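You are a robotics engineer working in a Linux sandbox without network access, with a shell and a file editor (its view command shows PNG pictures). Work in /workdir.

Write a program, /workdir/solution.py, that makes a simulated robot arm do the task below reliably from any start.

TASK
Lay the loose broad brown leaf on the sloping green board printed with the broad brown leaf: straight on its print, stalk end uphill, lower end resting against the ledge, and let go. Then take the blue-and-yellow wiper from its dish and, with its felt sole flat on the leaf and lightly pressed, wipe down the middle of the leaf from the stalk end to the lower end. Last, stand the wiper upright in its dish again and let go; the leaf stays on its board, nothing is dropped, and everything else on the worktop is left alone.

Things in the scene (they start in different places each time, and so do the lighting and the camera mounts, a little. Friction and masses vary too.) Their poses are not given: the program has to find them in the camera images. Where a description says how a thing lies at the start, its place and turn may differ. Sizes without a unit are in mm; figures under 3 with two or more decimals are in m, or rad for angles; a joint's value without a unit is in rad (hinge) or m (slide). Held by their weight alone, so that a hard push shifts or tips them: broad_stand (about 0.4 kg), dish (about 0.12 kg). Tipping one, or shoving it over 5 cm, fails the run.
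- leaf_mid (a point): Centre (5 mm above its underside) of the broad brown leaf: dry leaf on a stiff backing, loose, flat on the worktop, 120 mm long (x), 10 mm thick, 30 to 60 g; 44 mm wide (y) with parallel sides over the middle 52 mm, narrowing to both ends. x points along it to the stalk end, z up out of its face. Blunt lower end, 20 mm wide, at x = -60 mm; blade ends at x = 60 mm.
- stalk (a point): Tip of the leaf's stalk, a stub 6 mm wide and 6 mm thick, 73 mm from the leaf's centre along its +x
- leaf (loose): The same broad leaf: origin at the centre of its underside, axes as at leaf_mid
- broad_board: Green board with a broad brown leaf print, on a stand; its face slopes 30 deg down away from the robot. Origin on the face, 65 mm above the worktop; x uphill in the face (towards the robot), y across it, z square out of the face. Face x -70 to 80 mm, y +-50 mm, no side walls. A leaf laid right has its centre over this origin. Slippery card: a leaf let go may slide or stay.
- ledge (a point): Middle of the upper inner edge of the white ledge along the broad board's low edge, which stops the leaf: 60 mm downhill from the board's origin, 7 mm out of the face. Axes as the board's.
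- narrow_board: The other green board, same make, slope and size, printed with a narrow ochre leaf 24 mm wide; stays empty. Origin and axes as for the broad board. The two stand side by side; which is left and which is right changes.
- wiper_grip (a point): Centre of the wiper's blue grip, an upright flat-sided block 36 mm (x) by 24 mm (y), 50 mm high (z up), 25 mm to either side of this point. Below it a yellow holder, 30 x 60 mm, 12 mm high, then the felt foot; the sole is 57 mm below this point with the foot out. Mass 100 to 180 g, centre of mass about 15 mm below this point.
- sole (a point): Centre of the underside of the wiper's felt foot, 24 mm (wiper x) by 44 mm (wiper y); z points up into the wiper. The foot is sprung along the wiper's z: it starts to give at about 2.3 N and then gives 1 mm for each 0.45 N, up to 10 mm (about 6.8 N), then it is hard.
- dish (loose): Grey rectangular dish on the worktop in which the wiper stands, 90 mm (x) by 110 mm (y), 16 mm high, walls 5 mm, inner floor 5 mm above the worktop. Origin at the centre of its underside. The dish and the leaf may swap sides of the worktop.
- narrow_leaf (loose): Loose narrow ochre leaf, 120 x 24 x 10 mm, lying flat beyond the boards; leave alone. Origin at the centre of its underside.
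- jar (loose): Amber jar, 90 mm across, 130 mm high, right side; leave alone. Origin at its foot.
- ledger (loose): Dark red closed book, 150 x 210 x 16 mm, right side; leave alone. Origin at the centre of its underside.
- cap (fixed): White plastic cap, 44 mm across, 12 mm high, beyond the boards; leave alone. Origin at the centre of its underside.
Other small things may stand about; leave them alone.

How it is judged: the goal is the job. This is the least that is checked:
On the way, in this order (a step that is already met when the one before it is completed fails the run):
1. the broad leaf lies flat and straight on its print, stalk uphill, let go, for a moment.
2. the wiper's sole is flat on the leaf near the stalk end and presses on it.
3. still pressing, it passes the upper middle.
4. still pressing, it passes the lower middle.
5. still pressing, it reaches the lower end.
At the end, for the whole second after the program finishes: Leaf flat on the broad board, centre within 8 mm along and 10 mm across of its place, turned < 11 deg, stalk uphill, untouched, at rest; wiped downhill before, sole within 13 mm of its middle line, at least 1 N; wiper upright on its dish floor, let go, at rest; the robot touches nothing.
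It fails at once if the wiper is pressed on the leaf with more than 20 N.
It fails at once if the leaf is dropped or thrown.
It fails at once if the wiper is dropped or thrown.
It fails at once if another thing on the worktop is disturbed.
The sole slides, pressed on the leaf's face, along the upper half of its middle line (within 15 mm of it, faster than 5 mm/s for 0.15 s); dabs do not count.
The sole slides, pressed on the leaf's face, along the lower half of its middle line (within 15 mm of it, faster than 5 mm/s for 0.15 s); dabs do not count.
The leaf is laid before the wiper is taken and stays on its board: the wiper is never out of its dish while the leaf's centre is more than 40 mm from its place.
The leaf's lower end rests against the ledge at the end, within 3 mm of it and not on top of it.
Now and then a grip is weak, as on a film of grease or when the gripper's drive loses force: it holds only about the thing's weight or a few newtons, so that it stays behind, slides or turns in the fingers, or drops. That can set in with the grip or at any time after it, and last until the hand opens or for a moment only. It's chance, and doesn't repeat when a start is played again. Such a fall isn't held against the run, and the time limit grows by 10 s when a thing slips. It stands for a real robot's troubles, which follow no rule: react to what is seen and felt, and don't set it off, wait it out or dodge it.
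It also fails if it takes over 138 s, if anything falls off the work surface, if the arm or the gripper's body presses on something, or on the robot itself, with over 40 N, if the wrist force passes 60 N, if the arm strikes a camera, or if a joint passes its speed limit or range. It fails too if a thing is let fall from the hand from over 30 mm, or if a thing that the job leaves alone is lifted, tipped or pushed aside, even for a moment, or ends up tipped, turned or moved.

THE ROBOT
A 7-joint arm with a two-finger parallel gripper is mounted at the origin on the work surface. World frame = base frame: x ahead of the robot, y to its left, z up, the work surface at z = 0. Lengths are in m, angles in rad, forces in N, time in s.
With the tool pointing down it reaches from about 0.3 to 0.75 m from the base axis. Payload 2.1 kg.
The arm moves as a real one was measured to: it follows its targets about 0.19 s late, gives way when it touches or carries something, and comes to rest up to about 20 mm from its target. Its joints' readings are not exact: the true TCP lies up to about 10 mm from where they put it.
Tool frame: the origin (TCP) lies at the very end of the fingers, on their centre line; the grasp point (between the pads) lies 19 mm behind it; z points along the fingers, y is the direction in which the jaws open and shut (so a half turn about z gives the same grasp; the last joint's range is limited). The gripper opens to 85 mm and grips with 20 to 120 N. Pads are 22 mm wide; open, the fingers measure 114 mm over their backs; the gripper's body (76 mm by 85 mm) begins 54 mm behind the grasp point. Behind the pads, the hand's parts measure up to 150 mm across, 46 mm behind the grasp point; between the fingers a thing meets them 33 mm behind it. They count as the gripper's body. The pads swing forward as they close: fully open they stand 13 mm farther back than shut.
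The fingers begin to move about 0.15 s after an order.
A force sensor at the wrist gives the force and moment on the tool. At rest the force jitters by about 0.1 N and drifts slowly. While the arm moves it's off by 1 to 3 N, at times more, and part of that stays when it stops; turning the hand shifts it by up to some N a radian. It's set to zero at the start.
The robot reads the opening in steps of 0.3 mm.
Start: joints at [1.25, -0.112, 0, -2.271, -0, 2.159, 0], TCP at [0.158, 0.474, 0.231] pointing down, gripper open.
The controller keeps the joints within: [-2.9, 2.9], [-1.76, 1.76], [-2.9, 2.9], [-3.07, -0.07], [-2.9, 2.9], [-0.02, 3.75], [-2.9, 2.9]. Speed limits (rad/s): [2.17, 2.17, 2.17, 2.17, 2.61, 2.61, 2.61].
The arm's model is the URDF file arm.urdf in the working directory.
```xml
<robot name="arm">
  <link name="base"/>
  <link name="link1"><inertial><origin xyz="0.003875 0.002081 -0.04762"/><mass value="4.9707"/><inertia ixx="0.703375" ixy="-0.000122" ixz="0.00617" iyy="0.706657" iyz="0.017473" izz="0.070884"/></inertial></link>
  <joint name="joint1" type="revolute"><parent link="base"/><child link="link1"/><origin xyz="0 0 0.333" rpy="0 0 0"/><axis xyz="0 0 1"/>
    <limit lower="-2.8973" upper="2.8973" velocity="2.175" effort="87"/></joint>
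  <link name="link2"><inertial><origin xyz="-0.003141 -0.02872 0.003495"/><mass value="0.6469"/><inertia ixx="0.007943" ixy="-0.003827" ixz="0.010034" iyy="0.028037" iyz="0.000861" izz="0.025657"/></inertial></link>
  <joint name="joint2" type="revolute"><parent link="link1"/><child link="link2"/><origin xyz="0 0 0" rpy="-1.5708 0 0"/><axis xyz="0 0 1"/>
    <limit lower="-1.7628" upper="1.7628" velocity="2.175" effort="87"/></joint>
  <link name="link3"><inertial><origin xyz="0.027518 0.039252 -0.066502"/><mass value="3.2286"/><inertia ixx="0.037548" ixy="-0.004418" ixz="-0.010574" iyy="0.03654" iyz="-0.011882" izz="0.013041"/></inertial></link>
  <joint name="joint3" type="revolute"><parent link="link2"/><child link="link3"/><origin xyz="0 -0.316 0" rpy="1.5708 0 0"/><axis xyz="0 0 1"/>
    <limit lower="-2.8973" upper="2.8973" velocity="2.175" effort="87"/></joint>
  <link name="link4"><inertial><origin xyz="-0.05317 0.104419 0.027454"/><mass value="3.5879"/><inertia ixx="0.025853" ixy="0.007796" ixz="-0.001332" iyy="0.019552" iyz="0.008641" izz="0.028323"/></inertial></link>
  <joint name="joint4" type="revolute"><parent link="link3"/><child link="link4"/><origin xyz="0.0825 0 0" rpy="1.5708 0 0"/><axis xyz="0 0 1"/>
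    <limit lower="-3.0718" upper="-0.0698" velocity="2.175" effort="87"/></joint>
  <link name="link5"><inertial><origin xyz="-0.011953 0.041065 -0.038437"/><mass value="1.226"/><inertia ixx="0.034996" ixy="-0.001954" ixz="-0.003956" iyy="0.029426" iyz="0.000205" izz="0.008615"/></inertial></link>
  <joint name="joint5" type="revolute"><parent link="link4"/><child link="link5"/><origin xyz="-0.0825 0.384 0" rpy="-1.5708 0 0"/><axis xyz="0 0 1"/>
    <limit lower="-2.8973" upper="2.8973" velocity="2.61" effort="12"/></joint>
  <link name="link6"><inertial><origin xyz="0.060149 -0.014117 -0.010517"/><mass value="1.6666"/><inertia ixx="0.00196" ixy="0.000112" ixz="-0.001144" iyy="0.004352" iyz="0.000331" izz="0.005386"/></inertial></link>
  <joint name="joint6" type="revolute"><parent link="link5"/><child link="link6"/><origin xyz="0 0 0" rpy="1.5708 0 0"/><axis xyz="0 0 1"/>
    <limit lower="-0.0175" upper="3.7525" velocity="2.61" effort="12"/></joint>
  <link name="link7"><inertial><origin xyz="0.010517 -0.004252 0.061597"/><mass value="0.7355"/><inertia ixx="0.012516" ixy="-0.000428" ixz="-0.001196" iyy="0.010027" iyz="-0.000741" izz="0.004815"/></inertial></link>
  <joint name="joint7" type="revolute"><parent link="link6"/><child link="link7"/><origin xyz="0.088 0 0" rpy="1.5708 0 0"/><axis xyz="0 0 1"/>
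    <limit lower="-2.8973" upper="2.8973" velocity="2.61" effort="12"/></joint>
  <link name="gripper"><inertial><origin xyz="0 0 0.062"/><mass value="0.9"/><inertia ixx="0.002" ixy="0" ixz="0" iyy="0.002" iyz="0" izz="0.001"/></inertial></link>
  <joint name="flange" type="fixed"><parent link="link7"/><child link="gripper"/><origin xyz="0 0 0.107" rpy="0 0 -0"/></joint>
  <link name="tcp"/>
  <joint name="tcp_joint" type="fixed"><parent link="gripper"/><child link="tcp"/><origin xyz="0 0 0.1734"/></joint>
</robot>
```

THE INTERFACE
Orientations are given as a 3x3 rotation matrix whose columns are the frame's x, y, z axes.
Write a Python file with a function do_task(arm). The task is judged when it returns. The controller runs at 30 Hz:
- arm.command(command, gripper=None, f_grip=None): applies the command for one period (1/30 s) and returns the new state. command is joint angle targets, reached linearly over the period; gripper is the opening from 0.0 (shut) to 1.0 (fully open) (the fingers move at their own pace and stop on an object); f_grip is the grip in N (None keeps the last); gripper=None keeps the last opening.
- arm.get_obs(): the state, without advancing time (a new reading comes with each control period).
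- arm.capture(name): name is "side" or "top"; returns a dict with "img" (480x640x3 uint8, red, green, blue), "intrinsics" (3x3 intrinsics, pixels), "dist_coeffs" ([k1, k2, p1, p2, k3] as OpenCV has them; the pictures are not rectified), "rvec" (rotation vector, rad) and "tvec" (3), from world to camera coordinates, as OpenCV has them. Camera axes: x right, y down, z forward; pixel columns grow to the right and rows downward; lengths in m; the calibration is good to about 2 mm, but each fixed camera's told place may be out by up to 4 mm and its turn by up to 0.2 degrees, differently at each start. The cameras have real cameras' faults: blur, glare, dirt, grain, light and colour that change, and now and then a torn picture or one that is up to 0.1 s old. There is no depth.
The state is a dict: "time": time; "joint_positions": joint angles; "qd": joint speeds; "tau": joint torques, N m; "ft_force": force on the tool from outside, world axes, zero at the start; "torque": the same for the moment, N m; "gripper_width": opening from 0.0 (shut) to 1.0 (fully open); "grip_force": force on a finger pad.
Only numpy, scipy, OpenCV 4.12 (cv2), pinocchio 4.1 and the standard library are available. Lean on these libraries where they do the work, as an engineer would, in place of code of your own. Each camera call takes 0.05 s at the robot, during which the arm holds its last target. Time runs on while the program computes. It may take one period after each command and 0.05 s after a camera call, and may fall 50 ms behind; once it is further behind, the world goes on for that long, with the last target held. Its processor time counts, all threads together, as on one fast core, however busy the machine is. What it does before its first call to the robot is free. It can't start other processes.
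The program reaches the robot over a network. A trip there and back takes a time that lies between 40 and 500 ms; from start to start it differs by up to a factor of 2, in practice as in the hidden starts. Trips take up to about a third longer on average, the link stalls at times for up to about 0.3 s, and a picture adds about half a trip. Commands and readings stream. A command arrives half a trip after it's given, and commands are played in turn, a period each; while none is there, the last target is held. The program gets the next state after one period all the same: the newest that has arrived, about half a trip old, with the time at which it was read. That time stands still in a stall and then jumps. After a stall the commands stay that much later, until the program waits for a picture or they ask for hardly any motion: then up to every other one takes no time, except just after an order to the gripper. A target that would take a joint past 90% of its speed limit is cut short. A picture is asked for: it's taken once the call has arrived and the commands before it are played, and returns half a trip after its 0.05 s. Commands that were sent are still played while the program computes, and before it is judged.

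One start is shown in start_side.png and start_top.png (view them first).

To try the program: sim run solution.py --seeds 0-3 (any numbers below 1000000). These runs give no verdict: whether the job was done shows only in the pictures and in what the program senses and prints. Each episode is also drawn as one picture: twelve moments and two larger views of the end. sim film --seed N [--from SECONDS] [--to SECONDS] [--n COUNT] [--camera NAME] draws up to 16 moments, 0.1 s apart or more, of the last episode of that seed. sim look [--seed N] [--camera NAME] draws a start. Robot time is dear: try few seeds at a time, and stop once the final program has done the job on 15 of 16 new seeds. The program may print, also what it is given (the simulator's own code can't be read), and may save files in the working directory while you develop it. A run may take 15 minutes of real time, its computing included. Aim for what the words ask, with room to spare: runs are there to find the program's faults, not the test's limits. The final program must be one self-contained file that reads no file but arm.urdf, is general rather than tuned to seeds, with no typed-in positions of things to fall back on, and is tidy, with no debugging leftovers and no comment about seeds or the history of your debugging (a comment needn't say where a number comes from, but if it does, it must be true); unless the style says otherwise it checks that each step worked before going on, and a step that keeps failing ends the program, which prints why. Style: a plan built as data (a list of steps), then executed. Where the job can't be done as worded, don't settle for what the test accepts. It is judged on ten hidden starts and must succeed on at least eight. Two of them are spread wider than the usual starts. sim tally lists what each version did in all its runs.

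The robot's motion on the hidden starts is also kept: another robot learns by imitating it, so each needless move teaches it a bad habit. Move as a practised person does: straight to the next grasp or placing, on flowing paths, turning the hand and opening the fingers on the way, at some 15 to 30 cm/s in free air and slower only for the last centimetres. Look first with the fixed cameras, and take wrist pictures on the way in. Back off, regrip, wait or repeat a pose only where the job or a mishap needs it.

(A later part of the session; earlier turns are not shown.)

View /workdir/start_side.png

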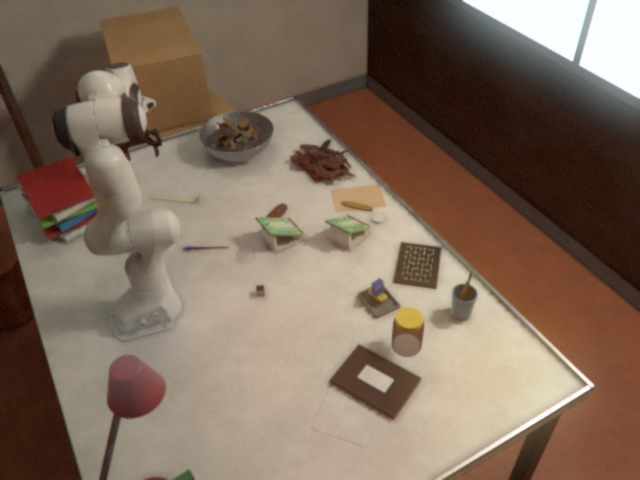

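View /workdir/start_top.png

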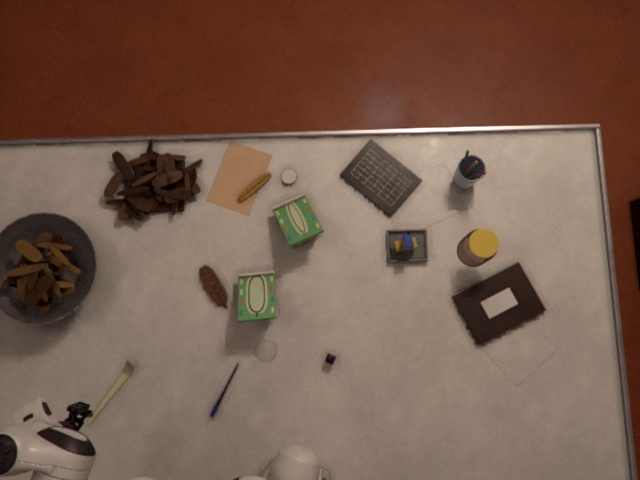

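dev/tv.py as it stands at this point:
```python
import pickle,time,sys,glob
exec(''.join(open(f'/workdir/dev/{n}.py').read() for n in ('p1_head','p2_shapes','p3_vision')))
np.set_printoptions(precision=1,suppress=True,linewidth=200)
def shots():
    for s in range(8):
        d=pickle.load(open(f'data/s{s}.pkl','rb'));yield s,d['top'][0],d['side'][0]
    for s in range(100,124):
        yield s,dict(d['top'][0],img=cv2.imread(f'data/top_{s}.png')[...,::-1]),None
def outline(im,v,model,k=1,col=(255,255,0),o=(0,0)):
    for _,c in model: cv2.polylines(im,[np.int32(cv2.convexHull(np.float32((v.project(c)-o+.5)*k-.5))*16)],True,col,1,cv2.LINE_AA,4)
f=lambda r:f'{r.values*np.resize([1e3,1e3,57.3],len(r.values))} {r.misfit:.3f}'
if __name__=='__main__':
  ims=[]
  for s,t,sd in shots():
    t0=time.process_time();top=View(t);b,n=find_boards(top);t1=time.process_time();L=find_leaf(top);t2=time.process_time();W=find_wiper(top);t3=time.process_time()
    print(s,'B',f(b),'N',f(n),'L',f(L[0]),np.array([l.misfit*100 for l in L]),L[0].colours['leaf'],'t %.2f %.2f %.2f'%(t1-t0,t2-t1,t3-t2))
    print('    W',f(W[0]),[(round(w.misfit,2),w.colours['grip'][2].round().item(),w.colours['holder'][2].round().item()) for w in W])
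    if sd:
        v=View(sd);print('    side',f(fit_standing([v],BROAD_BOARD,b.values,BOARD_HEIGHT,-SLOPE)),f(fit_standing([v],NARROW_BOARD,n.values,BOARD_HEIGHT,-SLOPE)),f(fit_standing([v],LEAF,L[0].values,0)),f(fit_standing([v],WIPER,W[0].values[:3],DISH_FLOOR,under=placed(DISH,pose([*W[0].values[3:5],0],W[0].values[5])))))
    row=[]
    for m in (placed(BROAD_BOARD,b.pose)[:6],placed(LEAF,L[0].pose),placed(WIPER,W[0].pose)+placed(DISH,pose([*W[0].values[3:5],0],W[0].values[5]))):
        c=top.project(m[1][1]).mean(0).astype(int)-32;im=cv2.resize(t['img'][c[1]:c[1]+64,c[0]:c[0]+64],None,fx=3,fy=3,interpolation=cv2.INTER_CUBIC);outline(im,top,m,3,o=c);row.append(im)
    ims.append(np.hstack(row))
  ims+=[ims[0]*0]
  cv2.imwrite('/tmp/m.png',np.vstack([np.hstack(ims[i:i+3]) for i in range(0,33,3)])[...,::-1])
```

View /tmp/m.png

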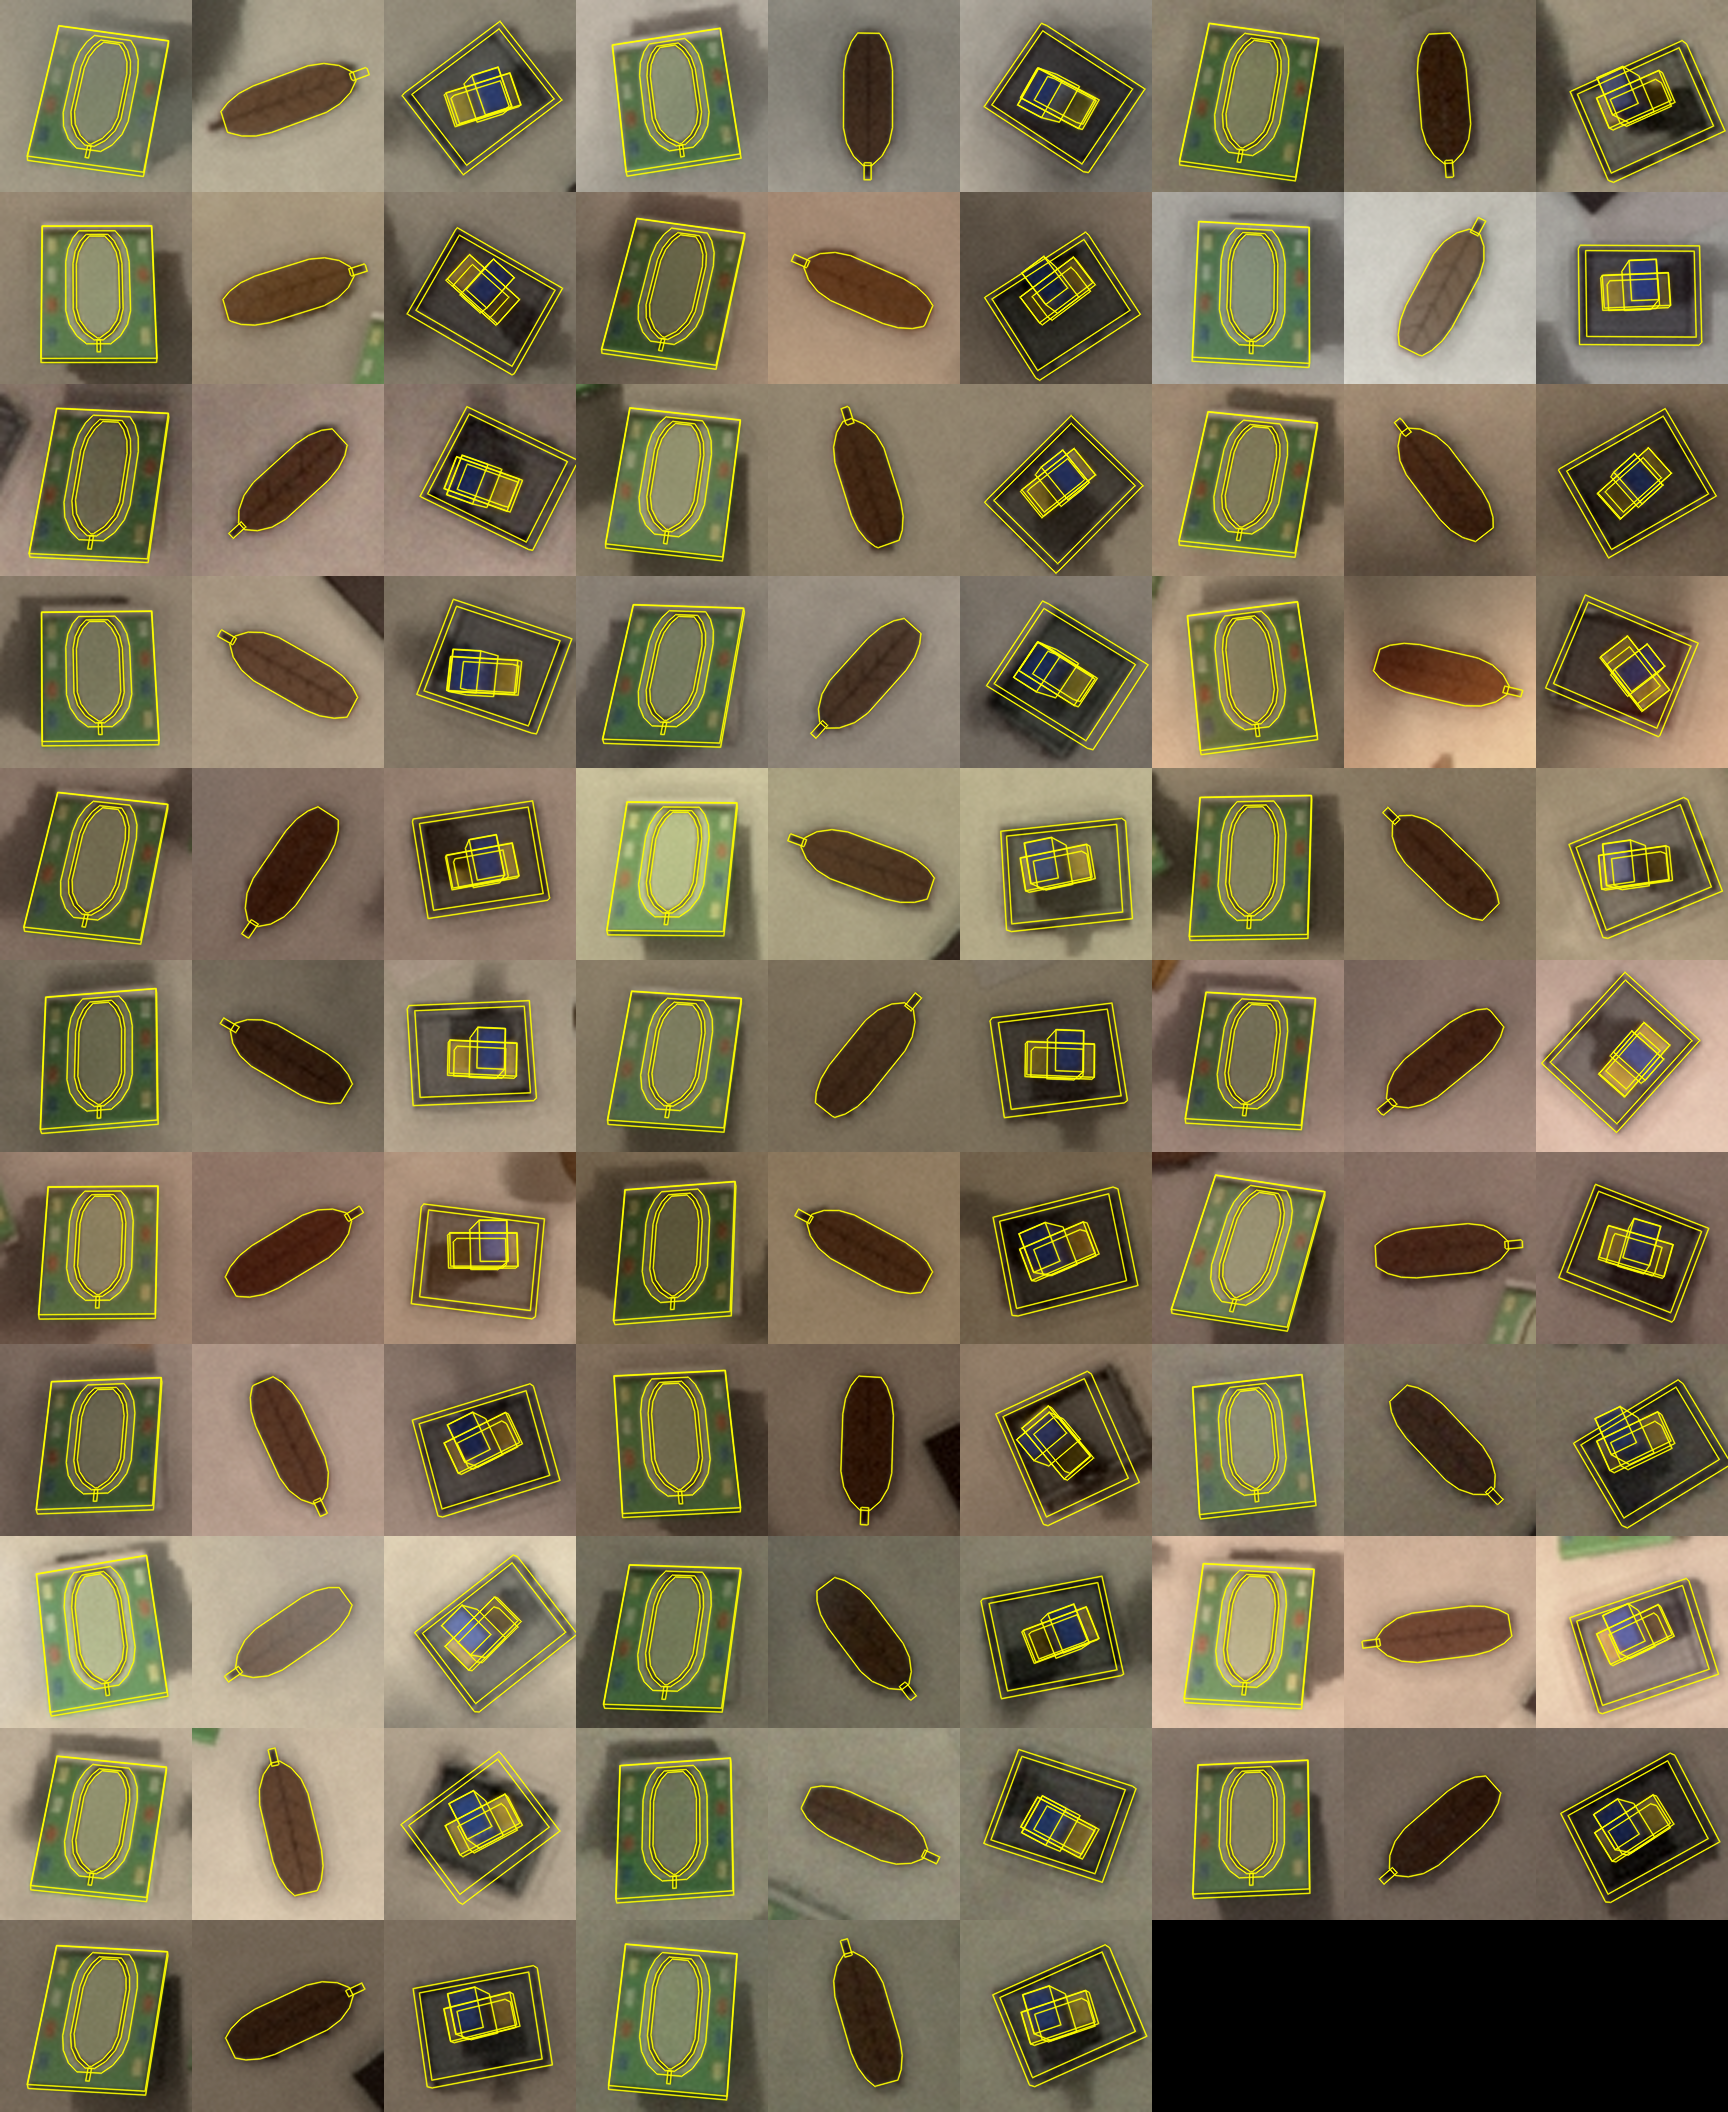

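```bash
cd /workdir; cat > dev/rec.py <<'E'
import pickle,time,numpy as np
class Rec:
    def __init__(s,arm): s.a=arm;s.log=[];s.pics=[];s.notes=[]
    def command(s,c,gripper=None,f_grip=None):
        o=s.a.command(c,gripper=gripper,f_grip=f_grip);s.log.append((np.array(c),gripper,o));return o
    def get_obs(s): return s.a.get_obs()
    def capture(s,n):
        p=s.a.capture(n);s.pics.append((len(s.log),n,p,s.a.get_obs()));return p
    def save(s):
        f='/workdir/data/r%d.pkl'%(time.time_ns()//1000%10**10);pickle.dump(dict(log=s.log,pics=s.pics,notes=s.notes),open(f,'wb'));print('FILE',f)
E
cat > dev/exp1.py <<'E'
exec(''.join(open(f'/workdir/dev/{n}.py').read() for n in ('p1_head','p2_shapes','p3_vision','rec')))
M=pin.buildModelFromUrdf('/workdir/arm.urdf');D=M.createData();FID=M.getFrameId('tcp');FL=pose(pitch=np.pi)
def fk(q): pin.framesForwardKinematics(M,D,q);return D.oMf[FID]*FL
def ik(T,q):
    q=q.copy()
    for _ in range(30):
        H=fk(q);e=np.r_[T.translation-H.translation,pin.log3(T.rotation@H.rotation.T)]
        J=pin.computeFrameJacobian(M,D,q,FID,pin.LOCAL_WORLD_ALIGNED);J[:,2]=0
        q+=J.T@np.linalg.solve(J@J.T+1e-5*np.eye(6),e)
        if abs(e).max()<1e-5:break
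    return q
def do_task(arm):
    arm=Rec(arm)
    try: run(arm)
    finally: arm.save()
def run(arm):
    top=View(arm.capture('top'));arm.capture('side');b,n=find_boards(top);L=find_leaf(top)[0];W=find_wiper(top)[0]
    S=dict(q=np.array([1.25,-.112,0,-2.271,0,2.159,0]),g=1.,o=None)
    def cmd(q): S['q']=q;S['o']=arm.command(q,S['g'],40)
    def note(t): arm.notes.append((len(arm.log),t))
    def wait(t):
        for _ in range(int(t*30)):cmd(S['q'])
    def move(T,t):
        A=fk(S['q'])
        for s in np.linspace(0,1,int(t*30)):
            s=s**3*(10-15*s+6*s*s);cmd(ik(pin.SE3(pin.exp3(s*pin.log3(T.rotation@A.rotation.T))@A.rotation,A.translation+s*(T.translation-A.translation)),S['q']))
    def push(d,v,F,mx):
        f0=S['o']['ft_force'];A=fk(S['q'])
        for s in np.arange(0,mx,v/30):
            cmd(ik(shifted(A,d*s),S['q']))
            if F and (S['o']['ft_force']-f0)@-d>F:break
    def rel(d,t): move(shifted(fk(S['q']),np.array(d)),t)
    def pics(): arm.capture('top');arm.capture('side')
    wait(.3);note('go')
    move(L.pose*pose([0,0,.16]),3);wait(.7);move(L.pose*pose([0,0,.035]),1.);wait(1);pics();note('touch')
    S['g']=.8;wait(.5);push(-UP,.02,8,.08);wait(1);note('up');push(UP,.008,0,.022);wait(.5);note('close');S['g']=0.;wait(1.5);pics();note('lift')
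    rel([0,0,.15],1.2);move(b.pose*pose([.02,0,.11]),2.5);move(b.pose*pose([.02,0,.03]),1);wait(1);pics();note('touch')
    N=b.pose.rotation[:,2];X=b.pose.rotation[:,0];push(-N,.012,3,.06);wait(1);pics();note('slide');push(-X,.012,5,.045);wait(1);pics();note('open');S['g']=.75;wait(1);rel(N*.1,1);note('wiper')
    w=pose([*W.values[:2],.048],W.values[2]+np.pi,.26)
    move(shifted(w,UP*.11),2.5);wait(.5);pics();move(w,1.3);wait(1);pics();note('close');S['g']=0.;wait(1.5);note('lift');rel([0,0,.14],1.3);wait(.5)
    h=w.copy();h=pose([*W.values[:2],.005],W.values[2]+np.pi).inverse()*w
    move(b.pose*pose([.045,0,.08])*h,2.5);move(b.pose*pose([.045,0,.035])*h,.8);wait(1);pics();note('touch');push(-N,.012,3,.06);wait(1);pics();note('wipe');push(-X,.03,0,.09);wait(1);pics();note('back');rel(N*.09,1)
    move(shifted(w,UP*.13),2.5);move(shifted(w,UP*.02),1);wait(.5);note('touch');push(-UP,.015,4,.05);wait(.7);S['g']=.8;wait(1);rel([0,0,.1],1);wait(.5);pics()
E
sim run dev/exp1.py --seeds 1-2
```

```text
seed 1: ran (78.21 s, 0.53 s of it while the program computed)
  peaks (forces smoothed over 0.04 s; joint_speed as a share of its limit): {'wrist_N': 14.02, 'joint_speed': 0.67}
  printed:
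    FILE /workdir/data/r6328983607.pkl
seed 2: ran (80.8 s, 0.54 s of it while the program computed)
  peaks (forces smoothed over 0.04 s; joint_speed as a share of its limit): {'wrist_N': 15.79, 'joint_speed': 0.74}
  printed:
    FILE /workdir/data/r6328729714.pkl
seed 1 drawn, picture: /workdir/pics/film_10_1.png
seed 2 drawn, picture: /workdir/pics/film_10_2.png
2 run
```

View /workdir/pics/film_10_1.png

```bash
cd /workdir; mv data/r6328983607.pkl data/e1.pkl; mv data/r6328729714.pkl data/e2.pkl
cat > dev/plot.py <<'E'
import cv2,numpy as np,pickle,pinocchio as pin
M=pin.buildModelFromUrdf('/workdir/arm.urdf');D=M.createData();FID=M.getFrameId('tcp')
def fk(q): pin.framesForwardKinematics(M,D,q);return D.oMf[FID].copy()
COL=[(0,0,220),(0,150,0),(220,0,0),(0,150,200),(200,0,200),(150,150,0),(0,0,0)]
def panel(Y,title,notes=(),W=1800,H=260,lim=None,x0=0):
    Y=np.array(Y);Y=Y.reshape(len(Y),-1);im=np.full((H,W,3),255,np.uint8);lo,hi=lim or (Y.min(),Y.max()+1e-9)
    st=10**np.floor(np.log10((hi-lo)/3));st*= 2 if (hi-lo)/st>12 else 1
    y=lambda v:(H-10-(v-lo)/(hi-lo)*(H-25))
    for v in np.arange(np.ceil(lo/st)*st,hi,st): cv2.line(im,(0,int(y(v))),(W,int(y(v))),(220,)*3);cv2.putText(im,'%g'%round(v,5),(0,int(y(v))),0,.35,(0,0,0))
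    for i,t in notes:
        x=int((i-x0)/len(Y)*W);cv2.line(im,(x,0),(x,H),(180,)*3);cv2.putText(im,t,(x,25),0,.4,(0,0,0))
    for k in range(Y.shape[1]): cv2.polylines(im,[np.int32(np.c_[np.arange(len(Y))/len(Y)*W,y(Y[:,k])])],False,COL[k],1,cv2.LINE_AA)
    cv2.putText(im,title,(40,12),0,.5,(0,0,0));return im
def load(f):
    d=pickle.load(open(f,'rb'));L=d['log'];d['c']=np.array([l[0] for l in L])
    for k in L[0][2]: d[k]=np.array([l[2][k] for l in L])
    d['q']=d['joint_positions'];d['pc']=np.array([fk(q).translation for q in d['c']]);d['p']=np.array([fk(q).translation for q in d['q']]);return d
E
cat > /tmp/a.py <<'E'
import sys;sys.path.insert(0,'dev')
from plot import *
for f,lag in (('e1',14),('e2',14)):
  d=load(f'data/{f}.pkl');n=d['notes'];c=np.roll(d['c'],lag,0);pc=np.roll(d['pc'],lag,0)
  cv2.imwrite(f'/tmp/{f}.png',np.vstack([panel(d['pc']*1e3,'pc',n),panel((d['p']-pc)*1e3,'err',n,lim=(-25,25)),panel((d['q']-c)*1e3,'qerr',n,lim=(-40,40),H=400),panel(d['ft_force'],'F',n,H=350),panel(np.c_[d['gripper_width']*85,d['grip_force']],'grip',n,H=150),panel(d['time']-np.arange(len(c))/30,'t',n,H=150)]))
E
python3 /tmp/a.py
```

View /tmp/e1.png

View /tmp/e2.png

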